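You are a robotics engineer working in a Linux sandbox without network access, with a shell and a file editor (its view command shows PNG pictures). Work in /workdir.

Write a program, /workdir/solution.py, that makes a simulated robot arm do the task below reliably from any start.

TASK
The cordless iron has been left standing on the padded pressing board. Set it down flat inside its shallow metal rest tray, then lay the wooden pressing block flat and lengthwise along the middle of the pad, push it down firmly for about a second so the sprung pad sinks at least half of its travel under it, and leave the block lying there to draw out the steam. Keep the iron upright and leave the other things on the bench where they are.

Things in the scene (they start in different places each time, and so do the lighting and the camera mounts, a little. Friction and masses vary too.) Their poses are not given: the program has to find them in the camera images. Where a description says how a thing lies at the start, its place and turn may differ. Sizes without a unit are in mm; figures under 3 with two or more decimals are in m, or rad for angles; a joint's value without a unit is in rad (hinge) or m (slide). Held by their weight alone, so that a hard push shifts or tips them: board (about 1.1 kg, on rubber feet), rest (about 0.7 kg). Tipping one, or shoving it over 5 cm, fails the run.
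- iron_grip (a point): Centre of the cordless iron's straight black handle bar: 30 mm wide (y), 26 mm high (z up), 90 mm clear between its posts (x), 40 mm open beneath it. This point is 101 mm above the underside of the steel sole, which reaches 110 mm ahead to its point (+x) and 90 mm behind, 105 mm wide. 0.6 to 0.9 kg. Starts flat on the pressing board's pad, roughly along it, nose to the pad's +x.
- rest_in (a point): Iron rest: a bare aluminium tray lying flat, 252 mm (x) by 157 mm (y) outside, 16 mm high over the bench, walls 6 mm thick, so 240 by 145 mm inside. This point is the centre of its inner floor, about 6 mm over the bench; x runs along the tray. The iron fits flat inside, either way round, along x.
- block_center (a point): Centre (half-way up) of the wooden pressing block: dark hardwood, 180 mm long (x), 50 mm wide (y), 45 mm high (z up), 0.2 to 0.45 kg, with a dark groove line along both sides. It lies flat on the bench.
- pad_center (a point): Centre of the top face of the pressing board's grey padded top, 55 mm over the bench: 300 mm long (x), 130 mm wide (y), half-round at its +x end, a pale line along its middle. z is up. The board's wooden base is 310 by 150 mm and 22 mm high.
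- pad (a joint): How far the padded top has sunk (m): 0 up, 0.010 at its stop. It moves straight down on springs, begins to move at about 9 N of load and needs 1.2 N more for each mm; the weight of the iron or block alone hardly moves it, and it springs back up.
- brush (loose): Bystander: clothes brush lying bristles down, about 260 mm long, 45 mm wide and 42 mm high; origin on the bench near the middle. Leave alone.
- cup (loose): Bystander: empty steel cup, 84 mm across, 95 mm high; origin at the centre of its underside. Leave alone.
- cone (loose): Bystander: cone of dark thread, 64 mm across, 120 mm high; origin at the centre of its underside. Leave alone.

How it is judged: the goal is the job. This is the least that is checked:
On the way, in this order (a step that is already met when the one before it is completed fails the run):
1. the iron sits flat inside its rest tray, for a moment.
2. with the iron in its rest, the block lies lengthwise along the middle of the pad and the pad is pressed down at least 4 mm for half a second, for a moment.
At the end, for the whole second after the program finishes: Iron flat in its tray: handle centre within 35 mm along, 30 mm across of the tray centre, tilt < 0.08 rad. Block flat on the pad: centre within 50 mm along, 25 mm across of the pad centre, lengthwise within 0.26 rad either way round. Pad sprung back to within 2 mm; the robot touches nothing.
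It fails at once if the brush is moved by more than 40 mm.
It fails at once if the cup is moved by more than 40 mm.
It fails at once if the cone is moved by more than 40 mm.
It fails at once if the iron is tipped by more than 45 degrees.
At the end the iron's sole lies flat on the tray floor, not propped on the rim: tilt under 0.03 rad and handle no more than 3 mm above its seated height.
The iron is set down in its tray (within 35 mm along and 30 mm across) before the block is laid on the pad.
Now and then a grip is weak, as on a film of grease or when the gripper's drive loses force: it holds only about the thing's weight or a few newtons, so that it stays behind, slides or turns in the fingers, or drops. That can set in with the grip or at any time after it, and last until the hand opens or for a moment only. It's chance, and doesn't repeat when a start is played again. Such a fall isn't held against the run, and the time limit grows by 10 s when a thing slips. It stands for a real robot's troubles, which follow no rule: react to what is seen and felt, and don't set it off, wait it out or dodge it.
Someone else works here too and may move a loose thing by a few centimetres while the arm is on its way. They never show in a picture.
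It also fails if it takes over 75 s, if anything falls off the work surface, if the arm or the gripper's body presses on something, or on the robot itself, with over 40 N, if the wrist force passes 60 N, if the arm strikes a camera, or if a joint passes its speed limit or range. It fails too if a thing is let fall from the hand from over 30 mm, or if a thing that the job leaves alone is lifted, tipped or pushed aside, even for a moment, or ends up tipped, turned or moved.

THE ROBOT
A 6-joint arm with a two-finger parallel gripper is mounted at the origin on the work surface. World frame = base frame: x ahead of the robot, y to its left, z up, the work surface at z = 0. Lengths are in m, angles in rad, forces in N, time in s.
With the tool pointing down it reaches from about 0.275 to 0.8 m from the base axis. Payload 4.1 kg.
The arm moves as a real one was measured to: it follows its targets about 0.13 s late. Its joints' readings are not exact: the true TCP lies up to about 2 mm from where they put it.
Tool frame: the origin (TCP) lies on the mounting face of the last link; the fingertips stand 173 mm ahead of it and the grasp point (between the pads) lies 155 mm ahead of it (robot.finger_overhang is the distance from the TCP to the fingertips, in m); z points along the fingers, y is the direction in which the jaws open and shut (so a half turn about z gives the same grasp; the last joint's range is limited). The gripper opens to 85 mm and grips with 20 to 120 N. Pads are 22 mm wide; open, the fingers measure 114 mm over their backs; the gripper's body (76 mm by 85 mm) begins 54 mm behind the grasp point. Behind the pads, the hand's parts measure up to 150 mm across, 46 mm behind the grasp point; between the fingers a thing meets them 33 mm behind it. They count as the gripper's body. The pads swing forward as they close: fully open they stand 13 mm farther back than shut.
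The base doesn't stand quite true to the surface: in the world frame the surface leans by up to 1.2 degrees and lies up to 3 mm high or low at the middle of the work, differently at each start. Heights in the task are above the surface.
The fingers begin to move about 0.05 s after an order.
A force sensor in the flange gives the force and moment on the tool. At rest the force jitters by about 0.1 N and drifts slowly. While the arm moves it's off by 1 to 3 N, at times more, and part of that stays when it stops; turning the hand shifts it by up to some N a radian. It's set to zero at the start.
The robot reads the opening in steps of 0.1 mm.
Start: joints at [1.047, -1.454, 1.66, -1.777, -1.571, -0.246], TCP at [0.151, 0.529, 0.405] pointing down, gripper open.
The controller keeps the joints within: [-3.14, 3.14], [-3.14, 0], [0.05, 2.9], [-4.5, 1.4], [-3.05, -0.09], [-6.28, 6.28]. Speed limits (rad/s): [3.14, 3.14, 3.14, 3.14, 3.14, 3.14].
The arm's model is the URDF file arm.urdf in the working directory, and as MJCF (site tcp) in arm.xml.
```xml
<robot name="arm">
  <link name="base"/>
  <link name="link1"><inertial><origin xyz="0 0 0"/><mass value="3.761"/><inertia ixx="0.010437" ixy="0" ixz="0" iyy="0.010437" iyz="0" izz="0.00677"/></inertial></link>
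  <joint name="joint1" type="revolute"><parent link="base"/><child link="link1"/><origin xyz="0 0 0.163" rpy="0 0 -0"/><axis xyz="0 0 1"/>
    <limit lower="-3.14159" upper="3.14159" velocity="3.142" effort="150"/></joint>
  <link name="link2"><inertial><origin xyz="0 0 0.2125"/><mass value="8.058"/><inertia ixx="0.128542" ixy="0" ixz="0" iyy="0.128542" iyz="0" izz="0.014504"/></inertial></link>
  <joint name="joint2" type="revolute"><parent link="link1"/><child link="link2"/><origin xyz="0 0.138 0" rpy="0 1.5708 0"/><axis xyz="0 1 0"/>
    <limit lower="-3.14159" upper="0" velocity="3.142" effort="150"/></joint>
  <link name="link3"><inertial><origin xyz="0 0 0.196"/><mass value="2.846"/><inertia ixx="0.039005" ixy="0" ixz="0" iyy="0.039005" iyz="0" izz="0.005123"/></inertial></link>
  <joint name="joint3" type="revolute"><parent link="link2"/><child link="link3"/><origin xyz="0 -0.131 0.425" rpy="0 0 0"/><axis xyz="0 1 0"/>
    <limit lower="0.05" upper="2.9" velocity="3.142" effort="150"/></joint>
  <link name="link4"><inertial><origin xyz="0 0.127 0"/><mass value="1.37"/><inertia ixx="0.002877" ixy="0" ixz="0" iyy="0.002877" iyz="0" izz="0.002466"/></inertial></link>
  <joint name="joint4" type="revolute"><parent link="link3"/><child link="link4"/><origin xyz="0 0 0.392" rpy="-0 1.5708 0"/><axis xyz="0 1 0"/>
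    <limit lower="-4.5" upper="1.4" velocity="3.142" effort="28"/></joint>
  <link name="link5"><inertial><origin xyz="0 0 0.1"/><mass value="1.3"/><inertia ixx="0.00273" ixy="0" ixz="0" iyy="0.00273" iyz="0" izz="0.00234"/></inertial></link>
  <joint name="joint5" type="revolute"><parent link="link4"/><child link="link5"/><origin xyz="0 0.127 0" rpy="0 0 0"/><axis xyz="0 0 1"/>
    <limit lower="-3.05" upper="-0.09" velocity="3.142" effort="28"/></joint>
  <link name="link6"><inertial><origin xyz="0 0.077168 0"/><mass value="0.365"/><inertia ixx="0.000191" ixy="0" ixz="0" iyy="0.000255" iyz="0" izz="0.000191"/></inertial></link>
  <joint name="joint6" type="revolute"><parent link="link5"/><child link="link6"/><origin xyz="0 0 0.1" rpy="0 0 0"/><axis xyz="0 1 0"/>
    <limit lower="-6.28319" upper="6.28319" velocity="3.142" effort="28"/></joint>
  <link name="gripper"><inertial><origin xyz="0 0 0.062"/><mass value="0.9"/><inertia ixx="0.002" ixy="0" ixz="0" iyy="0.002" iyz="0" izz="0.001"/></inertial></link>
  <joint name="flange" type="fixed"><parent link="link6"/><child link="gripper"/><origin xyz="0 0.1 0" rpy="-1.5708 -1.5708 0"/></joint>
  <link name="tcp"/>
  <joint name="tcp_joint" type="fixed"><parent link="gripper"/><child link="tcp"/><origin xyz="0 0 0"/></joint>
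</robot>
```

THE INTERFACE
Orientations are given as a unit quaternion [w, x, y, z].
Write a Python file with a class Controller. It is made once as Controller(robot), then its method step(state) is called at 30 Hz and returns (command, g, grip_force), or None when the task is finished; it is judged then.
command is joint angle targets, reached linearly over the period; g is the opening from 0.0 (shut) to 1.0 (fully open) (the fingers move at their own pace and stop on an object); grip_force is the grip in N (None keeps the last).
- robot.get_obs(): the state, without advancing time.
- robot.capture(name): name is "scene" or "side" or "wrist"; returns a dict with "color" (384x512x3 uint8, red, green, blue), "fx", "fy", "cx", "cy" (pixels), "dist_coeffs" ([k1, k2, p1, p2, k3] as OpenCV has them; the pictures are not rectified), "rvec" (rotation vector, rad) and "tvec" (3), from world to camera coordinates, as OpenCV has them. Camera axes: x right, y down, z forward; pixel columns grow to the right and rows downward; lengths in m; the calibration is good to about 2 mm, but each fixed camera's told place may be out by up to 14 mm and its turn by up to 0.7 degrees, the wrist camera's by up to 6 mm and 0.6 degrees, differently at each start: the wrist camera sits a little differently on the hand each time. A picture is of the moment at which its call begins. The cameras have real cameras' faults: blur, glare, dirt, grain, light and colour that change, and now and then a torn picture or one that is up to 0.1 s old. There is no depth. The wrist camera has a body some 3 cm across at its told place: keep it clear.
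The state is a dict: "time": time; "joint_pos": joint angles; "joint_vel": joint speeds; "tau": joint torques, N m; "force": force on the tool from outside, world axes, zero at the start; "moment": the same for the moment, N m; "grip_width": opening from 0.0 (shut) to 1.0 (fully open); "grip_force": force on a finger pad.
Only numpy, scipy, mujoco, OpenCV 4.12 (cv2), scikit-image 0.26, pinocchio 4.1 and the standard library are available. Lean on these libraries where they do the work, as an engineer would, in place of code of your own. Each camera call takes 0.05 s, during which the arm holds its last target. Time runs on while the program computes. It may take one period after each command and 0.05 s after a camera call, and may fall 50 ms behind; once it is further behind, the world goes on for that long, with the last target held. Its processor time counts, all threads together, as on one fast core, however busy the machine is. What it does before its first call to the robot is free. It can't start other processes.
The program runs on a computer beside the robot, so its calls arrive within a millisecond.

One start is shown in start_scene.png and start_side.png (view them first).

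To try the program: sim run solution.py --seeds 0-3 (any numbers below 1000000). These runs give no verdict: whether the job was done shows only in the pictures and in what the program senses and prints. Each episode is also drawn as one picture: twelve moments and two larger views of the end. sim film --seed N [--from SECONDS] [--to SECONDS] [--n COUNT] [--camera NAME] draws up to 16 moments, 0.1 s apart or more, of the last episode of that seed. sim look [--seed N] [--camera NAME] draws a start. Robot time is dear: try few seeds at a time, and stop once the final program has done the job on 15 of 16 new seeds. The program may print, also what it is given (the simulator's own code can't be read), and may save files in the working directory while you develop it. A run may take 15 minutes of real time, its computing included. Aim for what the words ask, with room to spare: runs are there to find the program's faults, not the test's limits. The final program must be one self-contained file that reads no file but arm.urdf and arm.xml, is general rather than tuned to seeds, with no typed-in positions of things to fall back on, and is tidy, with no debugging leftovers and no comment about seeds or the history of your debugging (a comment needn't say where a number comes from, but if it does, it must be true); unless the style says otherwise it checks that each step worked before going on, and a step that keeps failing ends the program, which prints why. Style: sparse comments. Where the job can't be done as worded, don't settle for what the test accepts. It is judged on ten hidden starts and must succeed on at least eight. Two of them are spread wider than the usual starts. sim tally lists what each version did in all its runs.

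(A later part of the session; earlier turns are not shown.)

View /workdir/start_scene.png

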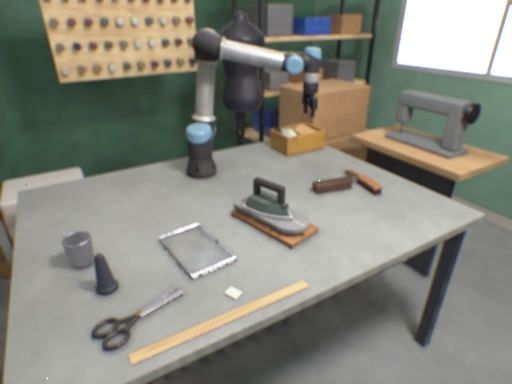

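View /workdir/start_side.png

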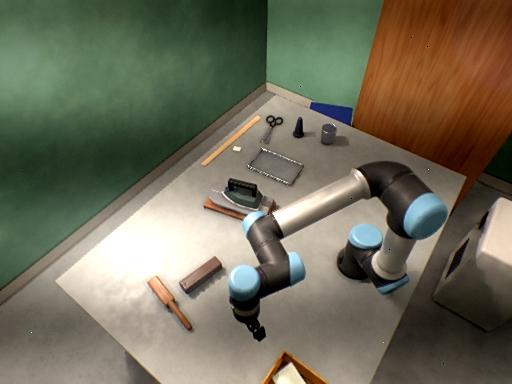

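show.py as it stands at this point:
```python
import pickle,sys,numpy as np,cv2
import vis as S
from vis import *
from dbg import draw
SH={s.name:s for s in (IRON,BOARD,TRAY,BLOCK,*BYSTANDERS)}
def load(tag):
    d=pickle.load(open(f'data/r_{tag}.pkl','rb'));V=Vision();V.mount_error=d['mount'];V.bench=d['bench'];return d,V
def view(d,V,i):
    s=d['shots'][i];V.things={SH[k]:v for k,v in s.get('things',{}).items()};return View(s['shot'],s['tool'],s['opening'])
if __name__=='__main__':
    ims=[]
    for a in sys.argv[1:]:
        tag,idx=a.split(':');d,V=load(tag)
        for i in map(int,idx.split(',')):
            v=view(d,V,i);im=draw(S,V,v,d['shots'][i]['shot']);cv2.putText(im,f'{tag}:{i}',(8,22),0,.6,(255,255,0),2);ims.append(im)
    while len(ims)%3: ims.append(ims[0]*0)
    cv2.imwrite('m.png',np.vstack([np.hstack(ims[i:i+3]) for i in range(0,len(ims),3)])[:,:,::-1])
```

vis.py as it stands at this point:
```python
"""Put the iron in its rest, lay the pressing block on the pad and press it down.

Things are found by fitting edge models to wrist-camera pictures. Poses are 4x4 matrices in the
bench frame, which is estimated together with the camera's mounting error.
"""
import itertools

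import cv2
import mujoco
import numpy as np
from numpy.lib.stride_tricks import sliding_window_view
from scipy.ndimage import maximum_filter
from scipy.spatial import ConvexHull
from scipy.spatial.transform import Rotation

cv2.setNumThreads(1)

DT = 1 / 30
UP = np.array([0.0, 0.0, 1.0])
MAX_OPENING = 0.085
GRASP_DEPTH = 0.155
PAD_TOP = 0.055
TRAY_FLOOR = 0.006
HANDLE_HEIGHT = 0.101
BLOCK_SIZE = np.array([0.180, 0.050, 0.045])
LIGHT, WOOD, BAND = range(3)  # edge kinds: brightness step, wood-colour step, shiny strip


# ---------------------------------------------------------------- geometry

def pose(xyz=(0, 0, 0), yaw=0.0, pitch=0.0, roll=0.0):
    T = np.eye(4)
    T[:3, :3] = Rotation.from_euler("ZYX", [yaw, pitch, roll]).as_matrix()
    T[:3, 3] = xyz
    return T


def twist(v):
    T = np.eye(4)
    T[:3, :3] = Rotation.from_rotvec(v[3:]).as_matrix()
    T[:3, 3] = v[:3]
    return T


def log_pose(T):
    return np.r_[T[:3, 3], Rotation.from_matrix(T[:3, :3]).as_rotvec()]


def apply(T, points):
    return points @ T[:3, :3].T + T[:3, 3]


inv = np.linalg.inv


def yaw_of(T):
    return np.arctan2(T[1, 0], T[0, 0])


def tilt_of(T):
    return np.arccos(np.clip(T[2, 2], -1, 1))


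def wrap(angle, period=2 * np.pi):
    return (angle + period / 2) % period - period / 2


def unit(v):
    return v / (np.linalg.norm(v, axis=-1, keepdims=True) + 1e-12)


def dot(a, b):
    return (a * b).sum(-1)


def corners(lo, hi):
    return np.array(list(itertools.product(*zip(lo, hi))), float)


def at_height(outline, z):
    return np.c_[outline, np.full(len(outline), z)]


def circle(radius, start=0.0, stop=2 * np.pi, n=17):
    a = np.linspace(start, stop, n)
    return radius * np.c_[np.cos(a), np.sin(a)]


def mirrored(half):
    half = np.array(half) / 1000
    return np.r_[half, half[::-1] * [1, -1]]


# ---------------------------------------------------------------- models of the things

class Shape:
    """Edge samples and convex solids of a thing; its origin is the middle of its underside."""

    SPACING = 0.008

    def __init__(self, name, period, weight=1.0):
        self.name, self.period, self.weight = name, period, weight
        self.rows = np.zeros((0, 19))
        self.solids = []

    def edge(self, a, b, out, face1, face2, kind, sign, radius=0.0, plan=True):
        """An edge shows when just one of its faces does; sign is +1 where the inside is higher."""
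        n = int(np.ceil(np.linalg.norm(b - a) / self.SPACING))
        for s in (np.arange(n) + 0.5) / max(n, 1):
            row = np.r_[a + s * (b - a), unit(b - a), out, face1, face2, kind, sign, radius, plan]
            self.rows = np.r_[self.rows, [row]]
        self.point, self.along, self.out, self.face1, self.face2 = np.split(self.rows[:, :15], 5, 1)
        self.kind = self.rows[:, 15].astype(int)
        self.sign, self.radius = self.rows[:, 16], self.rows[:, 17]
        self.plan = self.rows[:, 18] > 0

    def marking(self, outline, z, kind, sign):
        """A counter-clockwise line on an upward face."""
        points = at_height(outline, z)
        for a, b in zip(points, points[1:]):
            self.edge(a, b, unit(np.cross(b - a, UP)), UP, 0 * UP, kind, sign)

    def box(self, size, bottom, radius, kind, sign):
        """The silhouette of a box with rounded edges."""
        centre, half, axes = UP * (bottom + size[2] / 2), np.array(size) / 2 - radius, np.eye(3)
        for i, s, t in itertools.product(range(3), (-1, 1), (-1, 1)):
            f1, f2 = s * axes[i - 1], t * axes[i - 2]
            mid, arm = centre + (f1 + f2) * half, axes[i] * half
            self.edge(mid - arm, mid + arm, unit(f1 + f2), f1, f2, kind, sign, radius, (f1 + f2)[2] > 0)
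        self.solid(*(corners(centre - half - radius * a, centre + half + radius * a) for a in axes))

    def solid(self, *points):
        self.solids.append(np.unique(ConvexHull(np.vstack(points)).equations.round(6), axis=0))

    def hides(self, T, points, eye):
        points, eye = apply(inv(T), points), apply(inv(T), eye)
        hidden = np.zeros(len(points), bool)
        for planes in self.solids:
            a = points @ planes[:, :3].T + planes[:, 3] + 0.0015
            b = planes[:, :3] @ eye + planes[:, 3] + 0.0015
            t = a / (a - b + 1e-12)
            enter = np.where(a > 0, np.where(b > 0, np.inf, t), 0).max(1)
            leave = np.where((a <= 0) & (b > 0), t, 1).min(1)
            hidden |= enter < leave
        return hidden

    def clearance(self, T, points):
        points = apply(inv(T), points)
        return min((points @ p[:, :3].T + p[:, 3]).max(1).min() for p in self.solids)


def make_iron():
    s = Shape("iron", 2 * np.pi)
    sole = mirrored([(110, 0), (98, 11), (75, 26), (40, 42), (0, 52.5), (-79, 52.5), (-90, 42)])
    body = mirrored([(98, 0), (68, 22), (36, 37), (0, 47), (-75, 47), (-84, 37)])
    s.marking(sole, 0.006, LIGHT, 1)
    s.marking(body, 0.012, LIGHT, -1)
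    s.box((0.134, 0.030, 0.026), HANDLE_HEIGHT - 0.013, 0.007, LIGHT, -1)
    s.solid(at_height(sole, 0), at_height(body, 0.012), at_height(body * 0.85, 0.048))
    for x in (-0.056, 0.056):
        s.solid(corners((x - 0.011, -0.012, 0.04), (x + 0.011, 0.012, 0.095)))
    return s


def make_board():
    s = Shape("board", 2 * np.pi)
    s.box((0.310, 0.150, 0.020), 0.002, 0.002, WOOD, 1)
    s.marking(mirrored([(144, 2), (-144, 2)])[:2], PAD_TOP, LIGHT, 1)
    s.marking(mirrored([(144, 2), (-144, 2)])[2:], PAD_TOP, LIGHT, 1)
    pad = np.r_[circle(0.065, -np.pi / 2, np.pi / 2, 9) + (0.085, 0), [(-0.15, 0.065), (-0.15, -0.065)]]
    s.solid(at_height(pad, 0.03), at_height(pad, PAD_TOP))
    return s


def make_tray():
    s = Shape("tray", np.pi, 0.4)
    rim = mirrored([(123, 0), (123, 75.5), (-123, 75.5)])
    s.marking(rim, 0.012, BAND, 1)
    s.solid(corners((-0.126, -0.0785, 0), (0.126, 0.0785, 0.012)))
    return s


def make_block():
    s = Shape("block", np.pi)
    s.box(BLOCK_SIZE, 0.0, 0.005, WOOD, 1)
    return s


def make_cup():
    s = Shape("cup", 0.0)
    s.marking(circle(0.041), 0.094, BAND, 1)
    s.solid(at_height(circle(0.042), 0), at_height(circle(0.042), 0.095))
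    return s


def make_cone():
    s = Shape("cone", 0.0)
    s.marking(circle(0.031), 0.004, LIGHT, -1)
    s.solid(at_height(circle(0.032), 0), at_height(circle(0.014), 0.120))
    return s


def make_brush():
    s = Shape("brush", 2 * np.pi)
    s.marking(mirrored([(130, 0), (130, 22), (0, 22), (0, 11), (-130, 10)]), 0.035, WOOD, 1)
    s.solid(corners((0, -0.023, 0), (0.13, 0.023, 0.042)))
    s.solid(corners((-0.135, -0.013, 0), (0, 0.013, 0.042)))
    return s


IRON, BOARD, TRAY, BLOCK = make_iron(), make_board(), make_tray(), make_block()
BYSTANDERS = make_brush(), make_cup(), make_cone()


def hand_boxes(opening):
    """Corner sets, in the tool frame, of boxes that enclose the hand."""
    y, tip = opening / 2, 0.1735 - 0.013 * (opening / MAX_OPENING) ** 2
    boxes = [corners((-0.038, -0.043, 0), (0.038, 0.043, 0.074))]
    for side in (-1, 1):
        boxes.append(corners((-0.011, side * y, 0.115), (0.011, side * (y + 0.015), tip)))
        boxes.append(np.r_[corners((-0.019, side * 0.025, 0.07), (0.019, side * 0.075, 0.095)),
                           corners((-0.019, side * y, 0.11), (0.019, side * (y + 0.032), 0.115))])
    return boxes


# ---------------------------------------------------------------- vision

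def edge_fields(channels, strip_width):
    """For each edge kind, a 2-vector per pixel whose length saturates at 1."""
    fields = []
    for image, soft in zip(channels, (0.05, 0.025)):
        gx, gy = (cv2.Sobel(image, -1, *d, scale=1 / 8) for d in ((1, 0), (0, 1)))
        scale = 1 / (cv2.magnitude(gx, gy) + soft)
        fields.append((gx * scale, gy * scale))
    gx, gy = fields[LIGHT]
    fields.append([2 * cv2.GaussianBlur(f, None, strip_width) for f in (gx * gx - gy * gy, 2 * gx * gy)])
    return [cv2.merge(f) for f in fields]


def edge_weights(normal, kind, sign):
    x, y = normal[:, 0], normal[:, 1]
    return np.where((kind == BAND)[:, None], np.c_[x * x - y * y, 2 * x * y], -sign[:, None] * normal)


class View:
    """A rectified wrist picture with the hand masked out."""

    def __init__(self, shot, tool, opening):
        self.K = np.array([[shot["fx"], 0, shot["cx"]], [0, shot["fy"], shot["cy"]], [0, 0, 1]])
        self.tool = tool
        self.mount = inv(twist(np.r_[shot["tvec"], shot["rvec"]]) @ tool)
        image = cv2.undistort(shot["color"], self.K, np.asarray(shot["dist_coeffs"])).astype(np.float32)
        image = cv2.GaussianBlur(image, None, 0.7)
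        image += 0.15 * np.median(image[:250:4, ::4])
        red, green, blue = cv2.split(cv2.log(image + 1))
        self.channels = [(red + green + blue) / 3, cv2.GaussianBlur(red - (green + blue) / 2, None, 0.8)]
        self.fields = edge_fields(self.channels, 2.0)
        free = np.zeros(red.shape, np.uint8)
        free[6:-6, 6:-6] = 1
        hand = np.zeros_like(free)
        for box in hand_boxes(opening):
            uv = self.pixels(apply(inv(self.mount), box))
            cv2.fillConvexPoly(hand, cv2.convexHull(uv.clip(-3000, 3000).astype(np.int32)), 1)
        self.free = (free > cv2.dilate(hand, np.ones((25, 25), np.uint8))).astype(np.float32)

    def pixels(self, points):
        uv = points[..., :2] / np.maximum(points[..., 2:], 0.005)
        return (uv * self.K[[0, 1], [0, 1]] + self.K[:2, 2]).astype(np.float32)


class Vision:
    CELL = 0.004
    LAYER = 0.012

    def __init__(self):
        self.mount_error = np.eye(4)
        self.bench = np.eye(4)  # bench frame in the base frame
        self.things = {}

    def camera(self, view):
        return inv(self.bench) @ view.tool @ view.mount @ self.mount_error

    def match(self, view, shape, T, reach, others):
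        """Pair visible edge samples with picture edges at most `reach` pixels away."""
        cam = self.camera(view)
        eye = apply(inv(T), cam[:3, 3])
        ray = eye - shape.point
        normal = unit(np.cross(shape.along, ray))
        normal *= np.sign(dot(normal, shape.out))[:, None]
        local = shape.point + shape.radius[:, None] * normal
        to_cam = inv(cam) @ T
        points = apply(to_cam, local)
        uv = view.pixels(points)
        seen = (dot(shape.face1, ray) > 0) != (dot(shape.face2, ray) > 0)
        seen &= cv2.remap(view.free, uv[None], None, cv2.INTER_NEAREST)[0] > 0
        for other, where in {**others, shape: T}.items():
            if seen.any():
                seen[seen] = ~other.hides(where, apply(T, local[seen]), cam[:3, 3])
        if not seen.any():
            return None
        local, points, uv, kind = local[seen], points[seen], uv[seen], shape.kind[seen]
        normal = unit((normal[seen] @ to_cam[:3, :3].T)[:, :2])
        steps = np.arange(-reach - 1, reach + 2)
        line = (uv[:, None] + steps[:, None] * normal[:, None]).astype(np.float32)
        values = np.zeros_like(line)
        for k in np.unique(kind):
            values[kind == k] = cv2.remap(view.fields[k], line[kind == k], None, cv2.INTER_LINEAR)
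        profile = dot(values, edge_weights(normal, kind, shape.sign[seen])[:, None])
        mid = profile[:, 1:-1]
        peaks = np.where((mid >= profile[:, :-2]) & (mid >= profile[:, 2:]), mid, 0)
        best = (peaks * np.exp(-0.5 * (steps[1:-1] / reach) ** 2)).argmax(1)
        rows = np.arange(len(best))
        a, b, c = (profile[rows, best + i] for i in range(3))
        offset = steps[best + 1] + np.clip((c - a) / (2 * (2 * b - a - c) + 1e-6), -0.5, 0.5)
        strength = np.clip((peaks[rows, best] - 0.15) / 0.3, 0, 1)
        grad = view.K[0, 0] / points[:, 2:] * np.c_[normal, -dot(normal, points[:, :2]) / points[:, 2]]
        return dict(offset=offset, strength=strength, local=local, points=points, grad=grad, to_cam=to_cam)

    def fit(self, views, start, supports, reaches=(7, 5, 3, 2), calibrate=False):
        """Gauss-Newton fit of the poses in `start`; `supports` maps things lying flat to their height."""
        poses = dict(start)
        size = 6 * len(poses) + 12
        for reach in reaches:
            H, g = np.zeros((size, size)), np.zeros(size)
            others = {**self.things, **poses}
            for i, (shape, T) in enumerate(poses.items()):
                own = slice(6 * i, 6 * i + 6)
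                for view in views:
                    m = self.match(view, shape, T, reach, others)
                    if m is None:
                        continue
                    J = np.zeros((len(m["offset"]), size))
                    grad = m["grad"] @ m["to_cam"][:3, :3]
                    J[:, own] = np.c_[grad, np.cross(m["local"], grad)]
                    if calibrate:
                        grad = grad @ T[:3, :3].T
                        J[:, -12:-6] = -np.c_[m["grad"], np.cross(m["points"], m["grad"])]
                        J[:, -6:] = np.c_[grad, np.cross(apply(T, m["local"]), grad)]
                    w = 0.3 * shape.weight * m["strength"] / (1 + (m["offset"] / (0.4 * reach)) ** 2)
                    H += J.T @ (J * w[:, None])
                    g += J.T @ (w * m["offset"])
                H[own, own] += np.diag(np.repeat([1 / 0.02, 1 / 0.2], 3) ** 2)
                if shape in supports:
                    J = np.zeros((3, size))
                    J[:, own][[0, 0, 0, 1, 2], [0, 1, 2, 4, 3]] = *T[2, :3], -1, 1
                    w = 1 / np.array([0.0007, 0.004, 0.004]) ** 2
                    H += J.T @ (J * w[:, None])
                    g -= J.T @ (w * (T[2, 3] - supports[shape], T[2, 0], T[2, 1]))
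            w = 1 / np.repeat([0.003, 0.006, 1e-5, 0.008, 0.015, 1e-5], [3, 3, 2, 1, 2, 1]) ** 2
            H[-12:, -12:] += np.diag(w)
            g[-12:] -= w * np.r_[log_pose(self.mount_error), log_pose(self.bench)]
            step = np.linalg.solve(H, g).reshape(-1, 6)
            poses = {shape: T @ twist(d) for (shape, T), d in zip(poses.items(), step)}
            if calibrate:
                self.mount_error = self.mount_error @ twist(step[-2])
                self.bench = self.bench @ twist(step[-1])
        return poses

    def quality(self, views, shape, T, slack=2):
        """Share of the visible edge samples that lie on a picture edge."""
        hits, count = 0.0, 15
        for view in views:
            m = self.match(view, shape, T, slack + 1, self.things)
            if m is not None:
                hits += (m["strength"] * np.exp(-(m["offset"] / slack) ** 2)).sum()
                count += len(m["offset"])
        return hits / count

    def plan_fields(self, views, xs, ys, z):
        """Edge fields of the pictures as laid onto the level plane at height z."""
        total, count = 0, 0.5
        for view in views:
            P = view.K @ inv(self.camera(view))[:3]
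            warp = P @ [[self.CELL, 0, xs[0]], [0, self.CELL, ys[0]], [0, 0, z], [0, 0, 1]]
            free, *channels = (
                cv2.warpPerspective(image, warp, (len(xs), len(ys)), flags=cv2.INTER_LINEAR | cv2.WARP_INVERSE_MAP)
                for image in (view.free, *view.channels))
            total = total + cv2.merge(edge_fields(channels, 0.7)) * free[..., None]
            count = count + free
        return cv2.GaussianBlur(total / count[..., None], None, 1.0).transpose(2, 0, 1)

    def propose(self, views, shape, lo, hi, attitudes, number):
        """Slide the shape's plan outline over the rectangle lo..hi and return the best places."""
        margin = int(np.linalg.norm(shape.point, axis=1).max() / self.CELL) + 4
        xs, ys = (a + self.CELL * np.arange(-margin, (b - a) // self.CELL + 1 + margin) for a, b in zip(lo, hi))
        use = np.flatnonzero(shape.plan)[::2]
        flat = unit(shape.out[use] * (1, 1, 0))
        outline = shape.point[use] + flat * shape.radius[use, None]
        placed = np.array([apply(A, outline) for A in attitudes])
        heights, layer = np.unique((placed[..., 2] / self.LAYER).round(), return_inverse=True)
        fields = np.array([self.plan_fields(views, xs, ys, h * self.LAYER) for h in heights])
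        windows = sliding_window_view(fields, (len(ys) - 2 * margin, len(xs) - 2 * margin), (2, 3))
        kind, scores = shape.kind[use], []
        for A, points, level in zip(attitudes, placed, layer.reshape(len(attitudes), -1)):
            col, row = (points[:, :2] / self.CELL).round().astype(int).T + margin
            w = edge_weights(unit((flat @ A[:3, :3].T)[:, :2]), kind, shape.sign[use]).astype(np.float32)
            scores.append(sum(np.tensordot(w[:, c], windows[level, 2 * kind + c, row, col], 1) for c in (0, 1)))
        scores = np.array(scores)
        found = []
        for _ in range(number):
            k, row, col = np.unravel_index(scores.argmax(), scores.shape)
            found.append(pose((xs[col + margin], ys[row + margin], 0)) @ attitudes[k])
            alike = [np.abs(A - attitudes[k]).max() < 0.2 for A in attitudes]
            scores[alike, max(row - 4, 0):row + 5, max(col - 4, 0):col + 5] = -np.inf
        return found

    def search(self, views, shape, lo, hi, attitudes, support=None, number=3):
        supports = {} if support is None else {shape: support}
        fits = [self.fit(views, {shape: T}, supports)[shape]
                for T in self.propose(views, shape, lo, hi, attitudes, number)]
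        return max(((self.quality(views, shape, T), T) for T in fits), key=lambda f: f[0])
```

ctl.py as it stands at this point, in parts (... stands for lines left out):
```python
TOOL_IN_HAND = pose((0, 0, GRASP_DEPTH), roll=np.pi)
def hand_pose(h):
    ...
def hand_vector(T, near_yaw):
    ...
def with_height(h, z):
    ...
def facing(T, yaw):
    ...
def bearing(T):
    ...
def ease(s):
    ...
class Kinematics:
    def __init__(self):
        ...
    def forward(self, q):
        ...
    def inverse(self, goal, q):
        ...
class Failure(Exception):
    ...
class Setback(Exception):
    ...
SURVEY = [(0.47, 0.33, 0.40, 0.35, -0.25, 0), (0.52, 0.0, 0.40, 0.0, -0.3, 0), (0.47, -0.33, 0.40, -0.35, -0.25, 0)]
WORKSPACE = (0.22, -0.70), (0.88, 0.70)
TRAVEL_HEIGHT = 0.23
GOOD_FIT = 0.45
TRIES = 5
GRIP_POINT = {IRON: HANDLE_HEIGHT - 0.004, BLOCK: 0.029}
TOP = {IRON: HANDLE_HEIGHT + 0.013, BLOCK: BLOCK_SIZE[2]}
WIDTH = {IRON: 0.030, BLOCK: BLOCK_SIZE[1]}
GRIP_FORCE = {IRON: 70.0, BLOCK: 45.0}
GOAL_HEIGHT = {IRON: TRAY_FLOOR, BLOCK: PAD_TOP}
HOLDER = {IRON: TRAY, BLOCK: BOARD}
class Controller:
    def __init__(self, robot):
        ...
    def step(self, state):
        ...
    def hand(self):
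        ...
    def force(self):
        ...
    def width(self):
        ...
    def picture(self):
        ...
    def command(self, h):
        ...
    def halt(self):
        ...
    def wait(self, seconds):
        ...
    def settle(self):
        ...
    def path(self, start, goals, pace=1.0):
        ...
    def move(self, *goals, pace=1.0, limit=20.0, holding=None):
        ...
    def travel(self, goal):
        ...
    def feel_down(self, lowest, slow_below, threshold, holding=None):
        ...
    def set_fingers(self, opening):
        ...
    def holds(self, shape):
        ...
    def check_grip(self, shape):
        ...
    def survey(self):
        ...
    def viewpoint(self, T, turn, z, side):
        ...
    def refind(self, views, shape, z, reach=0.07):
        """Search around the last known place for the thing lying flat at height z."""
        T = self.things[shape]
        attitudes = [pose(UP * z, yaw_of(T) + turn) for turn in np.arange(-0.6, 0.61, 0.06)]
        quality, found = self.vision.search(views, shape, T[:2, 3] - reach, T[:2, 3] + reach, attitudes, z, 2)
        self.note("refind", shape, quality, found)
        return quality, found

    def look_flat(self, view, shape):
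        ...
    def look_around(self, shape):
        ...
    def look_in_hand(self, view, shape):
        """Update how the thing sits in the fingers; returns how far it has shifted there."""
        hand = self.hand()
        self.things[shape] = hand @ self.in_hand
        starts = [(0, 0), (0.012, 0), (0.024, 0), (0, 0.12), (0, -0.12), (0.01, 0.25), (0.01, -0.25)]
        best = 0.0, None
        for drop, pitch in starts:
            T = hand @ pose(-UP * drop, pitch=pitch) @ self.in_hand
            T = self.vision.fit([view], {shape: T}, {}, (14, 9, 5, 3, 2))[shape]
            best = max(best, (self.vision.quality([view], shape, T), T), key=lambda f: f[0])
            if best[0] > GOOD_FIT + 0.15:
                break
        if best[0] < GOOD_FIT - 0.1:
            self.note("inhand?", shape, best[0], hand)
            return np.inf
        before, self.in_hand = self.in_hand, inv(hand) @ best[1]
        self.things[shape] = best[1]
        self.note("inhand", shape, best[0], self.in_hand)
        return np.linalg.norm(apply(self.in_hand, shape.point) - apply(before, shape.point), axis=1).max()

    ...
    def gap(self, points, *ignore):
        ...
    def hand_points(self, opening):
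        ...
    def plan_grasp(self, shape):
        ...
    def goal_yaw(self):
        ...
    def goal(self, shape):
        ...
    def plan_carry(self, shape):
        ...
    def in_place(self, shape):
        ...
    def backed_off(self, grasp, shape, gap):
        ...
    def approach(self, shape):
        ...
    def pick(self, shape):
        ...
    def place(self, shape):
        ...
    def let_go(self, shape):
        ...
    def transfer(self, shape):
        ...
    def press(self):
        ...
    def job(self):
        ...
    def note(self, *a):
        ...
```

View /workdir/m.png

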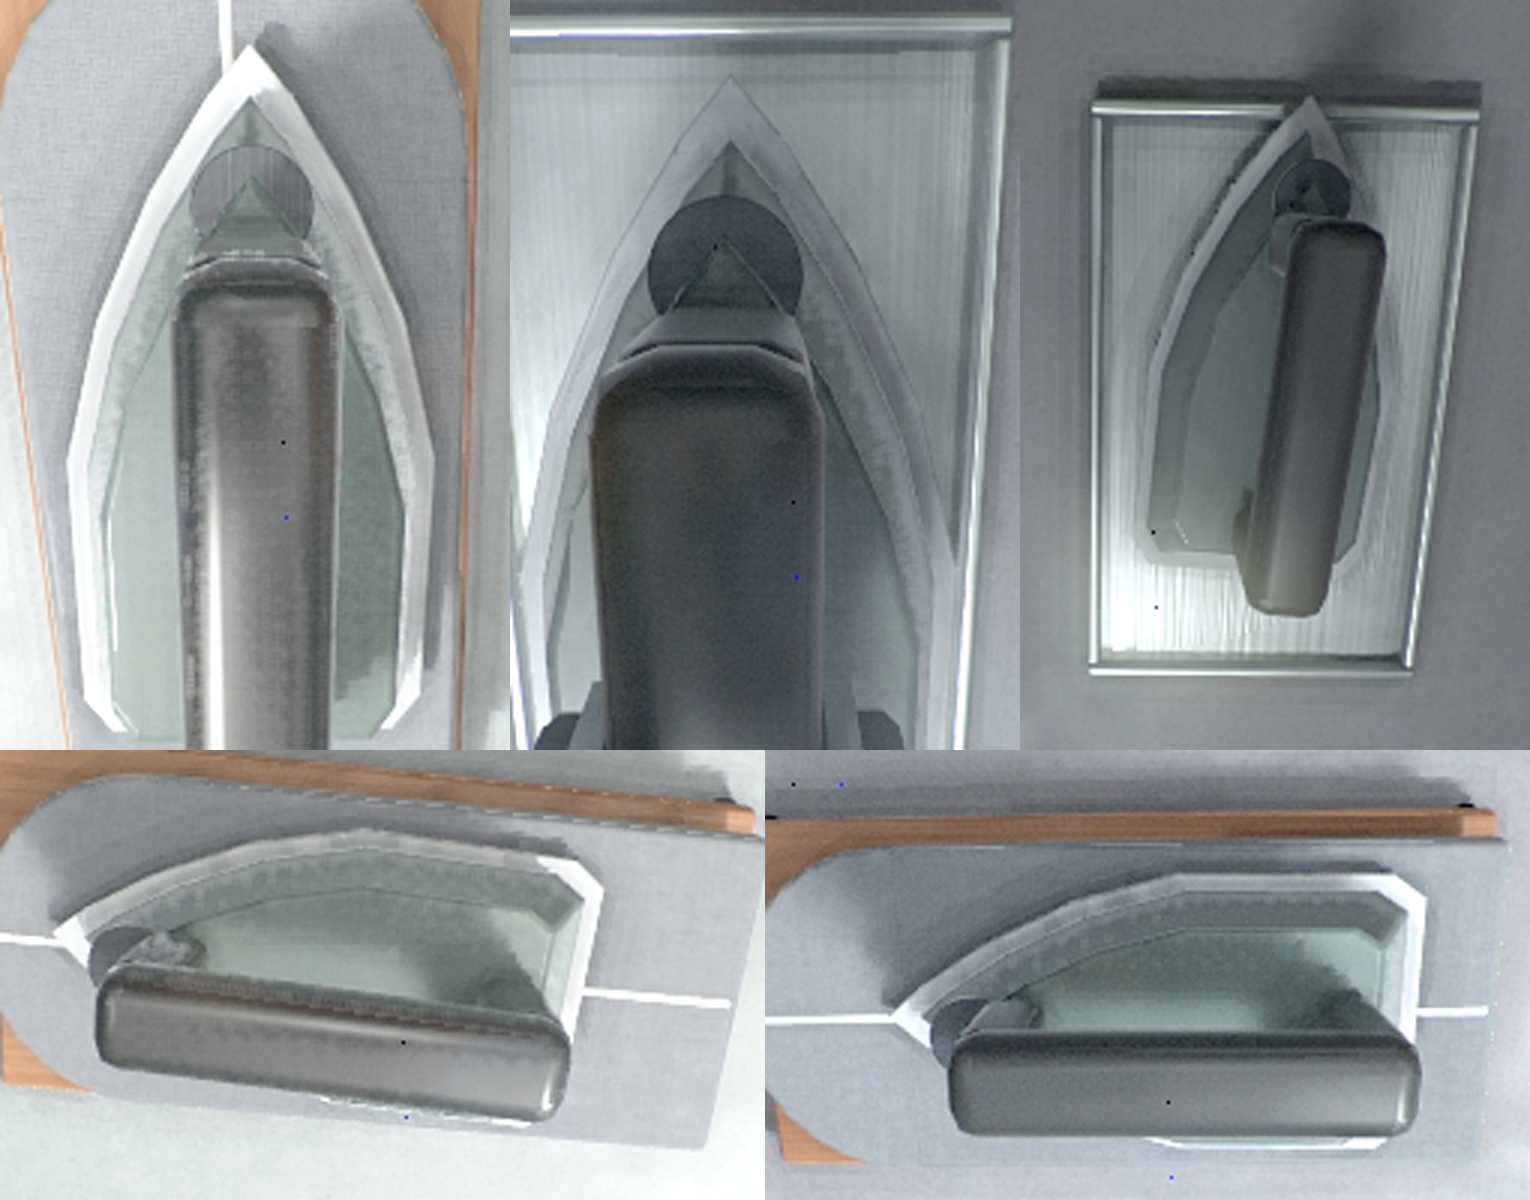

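```bash
cd /workdir; python - <<'E'
s=open('vis.py').read()
s=s.replace("""        profile = dot(values, edge_weights(normal, kind, shape.sign[seen])[:, None])
""","""        sign = shape.sign[seen]
        profile = dot(values, edge_weights(normal, kind, np.where(sign == 0, 1, sign))[:, None])
        profile[sign == 0] = np.abs(profile[sign == 0])
""")
s=s.replace('''sign is +1 where the inside is higher."""''','''sign +1: inside higher, -1: lower, 0: either."""''')
s=s.replace("self.plan = self.rows[:, 18] > 0","self.plan = (self.rows[:, 18] > 0) & (self.sign != 0)")
s=s.replace("from scipy.ndimage import maximum_filter\n","")
open('vis.py','w').write(s)
E
cat > shp.py <<'E'
from show import *
import glob
np.set_printoptions(precision=1,suppress=True,linewidth=200)
sole=mirrored([(110, 0), (98, 11), (75, 26), (40, 42), (0, 52.5), (-79, 52.5), (-90, 42)])
body=mirrored([(98, 0), (68, 22), (36, 37), (0, 47), (-75, 47), (-84, 37)])
P=dict(sole=at_height(sole,.004),body=at_height(body,.014),dial=at_height(circle(.015,-1.9,1.9,7)+(.07,0),.045))
Hd=np.array([.134,.029,.026,.101,0.])
def mk():
    s=Shape('iron',2*np.pi)
    s.marking(P['sole'][:,:2],P['sole'][0,2],LIGHT,0);n=[len(s.rows)]
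    s.marking(P['body'][:,:2],P['body'][0,2],LIGHT,-1);n.append(len(s.rows))
    s.marking(P['dial'][:,:2],P['dial'][0,2],LIGHT,-1);n.append(len(s.rows))
    s.box(Hd[:3],Hd[3]-Hd[2]/2,.008,LIGHT,-1)
    b=P['body'][:,:2]
    s.solid(at_height(b,P['body'][0,2]),at_height(b*.83,.046))
    for x in (-0.056, 0.056): s.solid(corners((x - 0.009, -0.012, 0.04), (x + 0.009, 0.012, 0.095)))
    return s
sets=[]
I=mk()
for f in glob.glob('data/s_*'):
    sh=pickle.load(open(f,'rb'))[3:6]
    def TT(c):T=np.eye(4);T[:3,3],T[:3,:3]=c['tcp'];return T
    vs=[View(c,TT(c),.085) for c in sh];V=Vision()
    for s,z in [(I,.055),(BOARD,0),(TRAY,0),(BLOCK,0)]:
        lo,hi=(.25,-.6),(.85,.6);yaws=np.arange(0,s.period+.01,.09)
        if s is BOARD:
            c=V.things[I];lo,hi=c[:2,3]-.1,c[:2,3]+.1;yaws=yaw_of(c)+np.arange(-.5,.5,.05)
        V.things[s]=V.search(vs,s,lo,hi,[pose((0,0,z),y) for y in yaws],z)[1]
    sets.append([V,vs,V.things.pop(I)])
for t in (243834,256594):
    d,V=load(t);vs=[view(d,V,i) for i in range(6)];V.things={k:v for k,v in V.things.items() if k not in BYSTANDERS};T=V.things.pop(IRON);sets+= [[V,vs,T]]*2
for it in range(12):
    I=mk();rows={k:[] for k in ('sole','body','dial','handle','board','block','tray')};qs=[]
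    for e in sets:
        V,vs,T=e
        r=V.fit(vs,{I:T,**V.things},{I:.055,BOARD:0,TRAY:0,BLOCK:0},(4,3,2),True);e[2]=T=r.pop(I);V.things.update(r);qs.append(V.quality(vs,I,T,1))
        for v in vs:
          for S_,TT_ in [(I,T),*V.things.items()]:
            m=V.match(v,S_,TT_,4 if it<3 else 3,{I:T,**V.things})
            if m is None: continue
            g=m['grad']@m['to_cam'][:3,:3];l=m['local'];w=m['strength']/(1+(m['offset']/1.2)**2)
            A=np.c_[g[:,0],g[:,2],g[:,0]*l[:,0],g[:,1]*l[:,1],m['offset'],w]
            if S_ is I:
                for k in P: rows[k].append(A[np.abs(l[:,2]-P[k][0,2])<1e-5])
                rows['handle'].append(A[l[:,2]>.08])
            else: rows[S_.name].append(A[l[:,2]<.05])
    for k in rows:
        A=np.vstack(rows[k]);J=A[:,:4].copy();w=A[:,5]
        if k=='handle':J[:,0]=0
        x=np.linalg.solve(J.T@(J*w[:,None])+np.diag([1e6,1e6,1e2,1e2]),J.T@(w*A[:,4]))
        if k in P: P[k]=P[k]*[1+x[2],1+x[3],1]+[x[0],0,x[1]]
        elif k=='handle': Hd[0]*=1+x[2];Hd[1]*=1+x[3];Hd[3]+=x[1]
        if it==11: print(k,x*1000,len(A),w.mean())
    print(np.mean(qs),Hd*1000)
for k in P: print(k,(P[k]*1000)[:7].round(1).tolist())
E
OMP_NUM_THREADS=1 python shp.py
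```

```text
0.4571641949293139 [132.5  28.1  26.  101.3   0. ]
0.5593274651841192 [132.   27.8  26.  101.2   0. ]
0.5860691732546913 [132.   27.7  26.  101.1   0. ]
0.5979685633053013 [132.   27.7  26.  101.    0. ]
0.6024275251371203 [132.1  27.7  26.  101.    0. ]
0.6037561679957976 [132.1  27.7  26.  101.    0. ]
0.6045391908130416 [132.1  27.7  26.  101.    0. ]
0.605678720888364 [132.1  27.7  26.  101.    0. ]
0.6078938234530441 [132.1  27.7  26.  101.    0. ]
0.609826059192616 [132.1  27.7  26.  101.    0. ]
0.6126517674118771 [132.2  27.7  26.  101.    0. ]
sole [ 0.  0.  0. -0.] 2081 0.7878349815987128
body [-0.   0.   0.  -0.1] 1644 0.7079696185534019
dial [ 0.2  0.  -1.9  0.2] 363 0.7122819519705447
handle [ 0.   0.  -0.   0.3] 1198 0.7632593125133599
board [ 0.1  0.1 -1.   0.1] 2746 0.7962817630263864
block [ -0.1   0.7  -4.9 -32. ] 1053 0.7279638906082716
tray [-0.   0.1  3.   4. ] 2317 0.721883638335119
0.6148577556210536 [132.2  27.7  26.  101.    0. ]
sole [[110.1, 0.0, 8.0], [98.0, 11.1, 8.0], [74.9, 26.3, 8.0], [39.7, 42.4, 8.0], [-0.6, 53.0, 8.0], [-80.0, 53.0, 8.0], [-91.1, 42.4, 8.0]]
body [[98.6, 0.0, 9.4], [68.4, 21.8, 9.4], [36.2, 36.7, 9.4], [0.1, 46.6, 9.4], [-75.3, 46.6, 9.4], [-84.4, 36.7, 9.4], [-84.4, -36.7, 9.4]]
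dial [[67.2, -13.9, 43.6], [76.6, -14.0, 43.6], [84.2, -8.7, 43.6], [87.1, 0.0, 43.6], [84.2, 8.7, 43.6], [76.6, 14.0, 43.6], [67.2, 13.9, 43.6]]
```

```bash
cd /workdir; python - <<'E'
s=open('vis.py').read()
a=s.index("    sole = mirrored");b=s.index("    for x in (-0.056")
s=s[:a]+'''    sole = mirrored([(110, 0), (98, 11), (75, 26.3), (40, 42.4), (0, 53), (-80, 53), (-91, 42.4)])
    body = mirrored([(98.6, 0), (68.4, 21.8), (36, 36.7), (0, 46.6), (-75.3, 46.6), (-84.4, 36.7)])
    s.marking(sole, 0.008, LIGHT, 0)
    s.marking(body, 0.009, LIGHT, -1)
    s.marking(circle(0.0145, -1.9, 1.9, 7) + (0.0725, 0), 0.044, LIGHT, -1)  # the dial
    s.box((0.132, 0.028, 0.026), HANDLE_HEIGHT - 0.013, 0.008, LIGHT, -1)
    s.solid(at_height(sole, 0), at_height(sole, 0.008))
    s.solid(at_height(body, 0.009), at_height(body * 0.83, 0.046))
'''+s[b:]
s=s.replace("(x - 0.011, -0.012, 0.04), (x + 0.011, 0.012, 0.095)","(x - 0.010, -0.012, 0.04), (x + 0.010, 0.012, 0.095)")
s=s.replace("reaches=(7, 5, 3, 2), calibrate=False):","reaches=(7, 5, 3, 2), calibrate=False, spread=(0.03, 0.03, 0.03, 0.3, 0.3, 0.3)):")
s=s.replace("""                H[own, own] += np.diag(np.repeat([1 / 0.02, 1 / 0.2], 3) ** 2)
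""","""                w = 1 / np.square(spread)
                H[own, own] += np.diag(w)
                g[own] -= w * log_pose(inv(start[shape]) @ T)
""")
open('vis.py','w').write(s)
s=open('ctl.py').read()
a=s.index("        starts = [(0, 0)");b=s.index("        if best[0] < GOOD_FIT - 0.1:")
s=s[:a]+'''        fits = []
        for drop, pitch in [(0, 0), (0.012, 0), (0.024, 0), (0, 0.12), (0, -0.12), (0.01, 0.25), (0.01, -0.25)]:
            T = hand @ pose(-UP * drop, pitch=pitch) @ self.in_hand
            T = self.vision.fit([view], {shape: T}, {}, (12, 8, 5, 3, 3), spread=PLAY_IN_FINGERS)[shape]
            fits.append((self.vision.quality([view], shape, T) - 0.08 * bool(fits), T))
            if fits[0][0] > GOOD_FIT + 0.1:
                break
        best = max(fits, key=lambda f: f[0])
'''+s[b:]
s=s.replace("TRIES = 5\n","TRIES = 5\nPLAY_IN_FINGERS = 0.008, 0.001, 0.008, 0.01, 0.08, 0.01\n")
open('ctl.py','w').write(s)
E
cat vis.py ctl.py hook.py > dev.py; sim run dev.py --seeds 0-1
```

```text
seed 0: ran (5.61 s, 0.11 s of it while the program computed)
  peaks (forces smoothed over 0.04 s; joint_speed as a share of its limit): {'wrist_N': 2.28, 'joint_speed': 0.41}
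  printed:
    tag 243834
    4.2 v2 survey iron 0.185 [  683.9   -98.6    55.  -1673.1     0.2     0. ]
    Giving up: the iron was not found
seed 1: ran (27.27 s, 1.31 s of it while the program computed)
  peaks (forces smoothed over 0.04 s; joint_speed as a share of its limit): {'wrist_N': 3.35, 'joint_speed': 0.82}
  printed:
    tag 256594
    4.2 v2 survey iron 0.848 [568.2 140.6  55.2 216.8   2.8   1.3]
    4.2 v2 survey board 0.779 [589.6 147.6   0.2 229.7   3.1  -0.3]
    4.2 v2 survey tray 0.752 [526.2 405.5   0.3  31.    0.2  -0.8]
    4.2 v2 survey brush 0.571 [451.1 607.9   0.  120.6  -0.1   0. ]
    4.2 v2 survey block 0.730 [ 480.4 -318.7   -0.1  338.1   -0.     0.5]
    4.2 v2 survey cup 0.570 [ 476.6 -555.2   -0.1    2.2   -0.     0.3]
    4.2 v2 survey cone 0.512 [ 585.8 -522.2    0.    13.2   -0.    -0. ]
    6.1 v3 cal [ 3.9 -1.2  1.7  4.6  2.   3.1] [-0.   0.   3.4  3.3 11.3 -0. ]
    8.1 v4 refind iron 0.300 [585.6 122.3  54.9 295.9   0.    0.4]
    8.1 v4 free iron 0.360 [585.3 122.4  52.2 328.1  24.9  -3.7]
    8.1 s: the iron does not lie as expected
    10.8 v6 refind board 0.538 [595.3 143.   -0.1 229.1   1.5   0.7]
    10.8 v6 refind tray 0.724 [529.5 402.6   0.3  28.4   0.9   0.7]
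    10.8 v6 around iron 0.354 [574.7 122.   51.1 409.2  10.8   8.1]
    10.8 v6 place iron 0.000 [  37.2 -281.7   51.   380.9   10.2    7.1]
    12.0 v7 refind iron 0.301 [589.1 124.2  55.  260.4  -0.2   0.1]
    12.0 v7 free iron 0.337 [587.6 124.   55.6 280.2  31.1  -1.4]
    12.0 s: the iron does not lie as expected
    14.8 v9 refind board 0.548 [594.  142.5  -0.2 229.3   1.1   0.8]
    14.8 v9 refind tray 0.708 [527.7 402.6   0.1  28.5   0.3   1.1]
    14.8 v9 around iron 0.299 [ 638.1  116.3   23.8 -265.8  309.7 -227.8]
    14.8 s: the iron is not where it was last seen
    17.9 v11 refind board 0.549 [594.  142.5  -0.2 229.3   1.1   0.7]
    17.9 v11 refind tray 0.707 [529.1 402.5   0.2  30.1   0.8   1.1]
    17.9 v11 around iron 0.823 [570.2 136.1  55.3 211.    4.9   1.9]
    17.9 v11 place iron 0.000 [  33.  -267.5   55.4  180.9    4.4    0.8]
    19.0 v12 refind iron 0.730 [570.1 135.9  55.3 214.5   1.1   1.2]
    19.0 v12 free iron 0.732 [570.3 136.   55.4 214.7   3.9   3.1]
    19.8 v13 refind iron 0.520 [559.1 133.2  55.1 208.3   0.3  -1. ]
    19.8 v13 free iron 0.536 [558.1 132.8  54.9 207.7  14.3  -3.2]
    20.4 v14 refind iron 0.734 [570.  135.8  55.3 214.    0.9   0.8]
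    20.4 v14 free iron 0.740 [570.  135.8  55.6 213.9   6.1   2.5]
    21.0 v15 refind iron 0.535 [558.7 133.2  55.1 207.6   0.4  -1.3]
    21.0 v15 free iron 0.552 [558.3 133.   55.1 208.3   9.4  -3. ]
    21.6 v16 refind iron 0.730 [570.  135.8  55.3 213.9   1.1   0.8]
    21.6 v16 free iron 0.737 [570.  135.8  55.7 213.8   5.6   2.6]
    22.2 v17 refind iron 0.544 [558.8 133.2  55.1 207.2   0.2  -1.3]
    22.2 v17 free iron 0.553 [558.3 133.   55.  208.3   8.3  -2.7]
    22.2 s: the iron does not lie as expected
    24.9 v19 refind board 0.524 [595.2 143.    0.  228.8   1.1   0.4]
    24.9 v19 refind tray 0.741 [531.  402.7   0.3  28.5   0.9   0.3]
    24.9 v19 around iron 0.837 [570.3 136.3  55.2 211.5   6.6   0.9]
    24.9 v19 place iron 0.000 [  31.7 -267.4   55.   183.     5.8    0.4]
    26.0 v20 refind iron 0.357 [586.3 121.7  54.9 355.4   0.1  -1.6]
    26.0 v20 free iron 0.402 [586.1 121.   51.7 364.4   0.1 -13.6]
    26.0 s: the iron does not lie as expected
    Giving up: the iron could not be put in its place in 5 tries
seed 0 drawn, picture: /workdir/pics/film_14_0.png
seed 1 drawn, picture: /workdir/pics/film_14_1.png
2 run
```

```bash
cd /workdir; python - <<'E'
s=open('vis.py').read()
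a=s.index("    def plan_fields");b=s.index("        found = []")
s=s[:a]+'''    def plan_responses(self, views, xs, ys, z, features):
        """How strongly each (kind, signed, direction) shows near each cell of the level plane at height z."""
        total, count = np.zeros((len(features), len(ys), len(xs)), np.float32), 0.5
        fine = self.CELL / 2
        for view in views:
            warp = view.K @ inv(self.camera(view))[:3] @ [[fine, 0, xs[0]], [0, fine, ys[0]], [0, 0, z], [0, 0, 1]]
            flags = cv2.INTER_LINEAR | cv2.WARP_INVERSE_MAP
            free = cv2.warpPerspective(view.free, warp * (2, 2, 1), (len(xs), len(ys)), flags=flags)
            x, y, w, h = cv2.boundingRect(np.uint8(free > 0))
            if w == 0:
                continue
            warp = warp @ [[1, 0, 2 * x], [0, 1, 2 * y], [0, 0, 1]]
            fields = edge_fields([cv2.warpPerspective(c, warp, (2 * w, 2 * h), flags=flags) for c in view.channels], 1.3)
            for out, (kind, signed, direction) in zip(total, features):
                angle = direction * self.TURN * (2 if kind == BAND else 1)
                response = cv2.addWeighted(fields[kind][0], np.cos(angle), fields[kind][1], np.sin(angle), 0)
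                response = np.maximum(response, 0) if signed else np.abs(response)
                response = cv2.blur(cv2.dilate(response, np.ones((4, 4), np.uint8), anchor=(1, 1)), (2, 2))
                out[y:y + h, x:x + w] += response[::2, ::2] * free[y:y + h, x:x + w]
            count = count + free
        return (total + 0.1) / count

    def propose(self, views, shape, lo, hi, attitudes, number):
        """Slide the shape's plan outline over the rectangle lo..hi and return the best places."""
        margin = int(np.linalg.norm(shape.point, axis=1).max() / self.CELL) + 4
        xs, ys = (a + self.CELL * np.arange(-margin, (b - a) // self.CELL + 1 + margin) for a, b in zip(lo, hi))
        use = np.flatnonzero(shape.plan)[::2]
        kind, sign, flat = shape.kind[use], shape.sign[use], unit(shape.out[use] * (1, 1, 0))
        placed = np.array([apply(A, shape.point[use] + flat * shape.radius[use, None]) for A in attitudes])
        rising = np.array([flat @ A[:3, :3].T for A in attitudes]) * np.where(sign > 0, -1, 1)[:, None]
        period = np.where((kind == BAND) | (sign == 0), np.pi, 2 * np.pi)
        direction = (np.arctan2(rising[..., 1], rising[..., 0]) / self.TURN).round() % (period / self.TURN).round()
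        keys = np.stack(np.broadcast_arrays((placed[..., 2] / self.LAYER).round(), kind, sign != 0, direction), -1)
        keys, index = np.unique(keys.reshape(-1, 4).astype(int), axis=0, return_inverse=True)
        responses = np.vstack([self.plan_responses(views, xs, ys, layer * self.LAYER, keys[keys[:, 0] == layer, 1:])
                               for layer in np.unique(keys[:, 0])]).astype(np.float32)
        windows = sliding_window_view(responses, (len(ys) - 2 * margin, len(xs) - 2 * margin), (1, 2))
        cells = (placed[..., :2] / self.CELL).round().astype(int) + margin
        scores = np.array([windows[i, c[:, 1], c[:, 0]].sum(0) for i, c in zip(index.reshape(len(cells), -1), cells)])
'''+s[b:]
s=s.replace("    LAYER = 0.012\n","    LAYER = 0.009\n    TURN = np.pi / 4\n")
s=s.replace("self.plan = (self.rows[:, 18] > 0) & (self.sign != 0)","self.plan = self.rows[:, 18] > 0")
s=s.replace("    return [cv2.merge(f) for f in fields]","    return fields")
s=s.replace("self.fields = edge_fields(self.channels, 2.0)","self.fields = [cv2.merge(f) for f in edge_fields(self.channels, 2.0)]")
s=s.replace("max(row - 4, 0):row + 5, max(col - 4, 0):col + 5","max(row - 2, 0):row + 3, max(col - 2, 0):col + 3").replace(".max() < 0.2 for A",".max() < 0.13 for A")
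s=s.replace("support=None, number=3):","support=None, number=4, guesses=()):").replace("for T in self.propose(views, shape, lo, hi, attitudes, number)]","for T in (*guesses, *self.propose(views, shape, lo, hi, attitudes, number))]")
open('vis.py','w').write(s)
s=open('ctl.py').read()
s=s.replace("attitudes, z, 2)","attitudes, z, 3, [T])")
open('ctl.py','w').write(s)
E
cat > t2.py <<'E'
from show import *
import glob,time,os
np.set_printoptions(precision=0,suppress=True,linewidth=200)
def rank(V,vs,s,lo,hi,att,z):
    t=time.process_time();pr=V.propose(vs,s,lo,hi,att,5);t=time.process_time()-t
    f=[V.fit(vs,{s:T},{s:z})[s] for T in pr];q=[V.quality(vs,s,T) for T in f];k=int(np.argmax(q))
    good=[np.abs(T-f[k])[:2,3].max()<.004 for T in f]
    return f[k],f"{s.name} {q[k]:.2f} r{good.index(True)} alt {max([0]+[a for a,g in zip(q,good) if not g]):.2f} {f[k][:2,3]*1000} {t:.2f}s"
for f in sorted(glob.glob('data/s_*'),key=os.path.getmtime):
    sh=pickle.load(open(f,'rb'))[3:6]
    def TT(c):T=np.eye(4);T[:3,3],T[:3,:3]=c['tcp'];return T
    vs=[View(c,TT(c),.085) for c in sh];V=Vision();o=[]
    for s,z in [(IRON,.055),(BOARD,0),(TRAY,0),(BYSTANDERS[0],0),(BLOCK,0),(BYSTANDERS[1],0),(BYSTANDERS[2],0)]:
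        lo,hi=(.22,-.7),(.88,.7);yaws=np.arange(0,s.period+.01,.1)
        if s is BOARD:
            c=V.things[IRON];lo,hi=c[:2,3]-.1,c[:2,3]+.1;yaws=yaw_of(c)+np.arange(-.5,.5,.05)
        V.things[s],r=rank(V,vs,s,lo,hi,[pose((0,0,z),y) for y in yaws],z);o.append(r)
    print(' | '.join(o))
d,V=load(256594)
for i in range(3,21):
    v=view(d,V,i);c=np.array([.58,.12]);V.things.pop(IRON,0)
    print(i,rank(V,[v],IRON,c-.07,c+.07,[pose((0,0,.055),y) for y in np.arange(-.4,.8,.06)],.055)[1])
E
OMP_NUM_THREADS=1 python t2.py
```

```text
iron 0.69 r0 alt 0.52 [586. -67.] 0.52s | board 0.74 r0 alt 0.63 [579. -64.] 0.06s | tray 0.62 r0 alt 0.37 [ 545. -409.] 0.11s | brush 0.58 r0 alt 0.39 [460. 600.] 0.16s | block 0.63 r0 alt 0.58 [451. 343.] 0.09s | cup 0.38 r0 alt 0.26 [ 468. -542.] 0.04s | cone 0.54 r1 alt 0.42 [ 630. -581.] 0.06s
iron 0.84 r0 alt 0.55 [568. 141.] 0.51s | board 0.76 r0 alt 0.54 [589. 147.] 0.06s | tray 0.71 r0 alt 0.40 [525. 406.] 0.12s | brush 0.57 r0 alt 0.37 [451. 608.] 0.16s | block 0.74 r0 alt 0.29 [ 481. -319.] 0.09s | cup 0.51 r0 alt 0.24 [ 476. -556.] 0.04s | cone 0.51 r0 alt 0.47 [ 586. -522.] 0.06s
iron 0.76 r0 alt 0.63 [524. -73.] 0.43s | board 0.71 r0 alt 0.56 [569. -69.] 0.06s | tray 0.69 r0 alt 0.00 [ 521. -282.] 0.12s | brush 0.56 r0 alt 0.42 [480. 626.] 0.17s | block 0.76 r0 alt 0.54 [566. 258.] 0.09s | cup 0.44 r0 alt 0.23 [ 473. -611.] 0.04s | cone 0.53 r0 alt 0.42 [ 550. -521.] 0.06s
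iron 0.80 r0 alt 0.57 [580. -38.] 0.43s | board 0.87 r0 alt 0.70 [580. -41.] 0.06s | tray 0.77 r0 alt 0.45 [ 504. -236.] 0.12s | brush 0.53 r0 alt 0.36 [493. 602.] 0.17s | block 0.50 r0 alt 0.28 [561. 380.] 0.09s | cup 0.34 r0 alt 0.22 [ 421. -536.] 0.04s | cone 0.53 r1 alt 0.43 [ 586. -571.] 0.06s
iron 0.80 r0 alt 0.60 [702.   1.] 0.46s | board 0.79 r0 alt 0.59 [702.   3.] 0.06s | tray 0.62 r0 alt 0.00 [594. 273.] 0.12s | brush 0.57 r0 alt 0.42 [545. 606.] 0.18s | block 0.81 r0 alt 0.49 [ 483. -382.] 0.10s | cup 0.41 r0 alt 0.12 [ 470. -595.] 0.04s | cone 0.45 r1 alt 0.45 [ 602. -586.] 0.06s
iron 0.81 r0 alt 0.58 [506. 104.] 0.52s | board 0.83 r0 alt 0.68 [551. 102.] 0.06s | tray 0.65 r0 alt 0.45 [ 409. -258.] 0.12s | brush 0.54 r0 alt 0.49 [456. 630.] 0.16s | block 0.77 r0 alt 0.61 [523. 309.] 0.09s | cup 0.31 r2 alt 0.30 [550.  92.] 0.04s | cone 0.55 r1 alt 0.42 [ 570. -598.] 0.06s
iron 0.75 r0 alt 0.59 [476.  15.] 0.45s | board 0.80 r0 alt 0.66 [501.   6.] 0.06s | tray 0.57 r0 alt 0.47 [607. 349.] 0.12s | brush 0.55 r0 alt 0.43 [501. 612.] 0.17s | block 0.70 r0 alt 0.50 [ 546. -422.] 0.09s | cup 0.32 r0 alt 0.21 [ 455. -549.] 0.04s | cone 0.49 r0 alt 0.47 [ 605. -557.] 0.07s
iron 0.73 r0 alt 0.47 [608. 100.] 0.52s | board 0.63 r0 alt 0.50 [577. 100.] 0.07s | tray 0.64 r0 alt 0.00 [ 540. -336.] 0.13s | brush 0.46 r0 alt 0.46 [421. 624.] 0.17s | block 0.68 r0 alt 0.54 [588. 421.] 0.10s | cup 0.39 r2 alt 0.29 [ 482. -623.] 0.04s | cone 0.52 r0 alt 0.27 [ 560. -547.] 0.06s
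3 iron 0.79 r0 alt 0.61 [571. 137.] 0.04s
4 iron 0.73 r0 alt 0.54 [570. 136.] 0.03s
5 iron 0.78 r0 alt 0.54 [570. 136.] 0.04s
6 iron 0.80 r0 alt 0.58 [570. 136.] 0.04s
7 iron 0.73 r0 alt 0.56 [570. 136.] 0.04s
8 iron 0.78 r0 alt 0.57 [570. 136.] 0.04s
9 iron 0.79 r0 alt 0.53 [571. 136.] 0.04s
10 iron 0.78 r0 alt 0.55 [570. 136.] 0.04s
11 iron 0.79 r0 alt 0.55 [571. 136.] 0.04s
12 iron 0.73 r0 alt 0.54 [570. 136.] 0.04s
13 iron 0.74 r0 alt 0.56 [570. 136.] 0.03s
14 iron 0.73 r0 alt 0.54 [570. 136.] 0.03s
15 iron 0.74 r0 alt 0.55 [570. 136.] 0.03s
16 iron 0.73 r0 alt 0.54 [570. 136.] 0.03s
17 iron 0.74 r0 alt 0.57 [570. 136.] 0.03s
18 iron 0.78 r0 alt 0.56 [570. 136.] 0.04s
19 iron 0.80 r0 alt 0.57 [571. 136.] 0.04s
20 iron 0.73 r0 alt 0.55 [570. 136.] 0.03s
```

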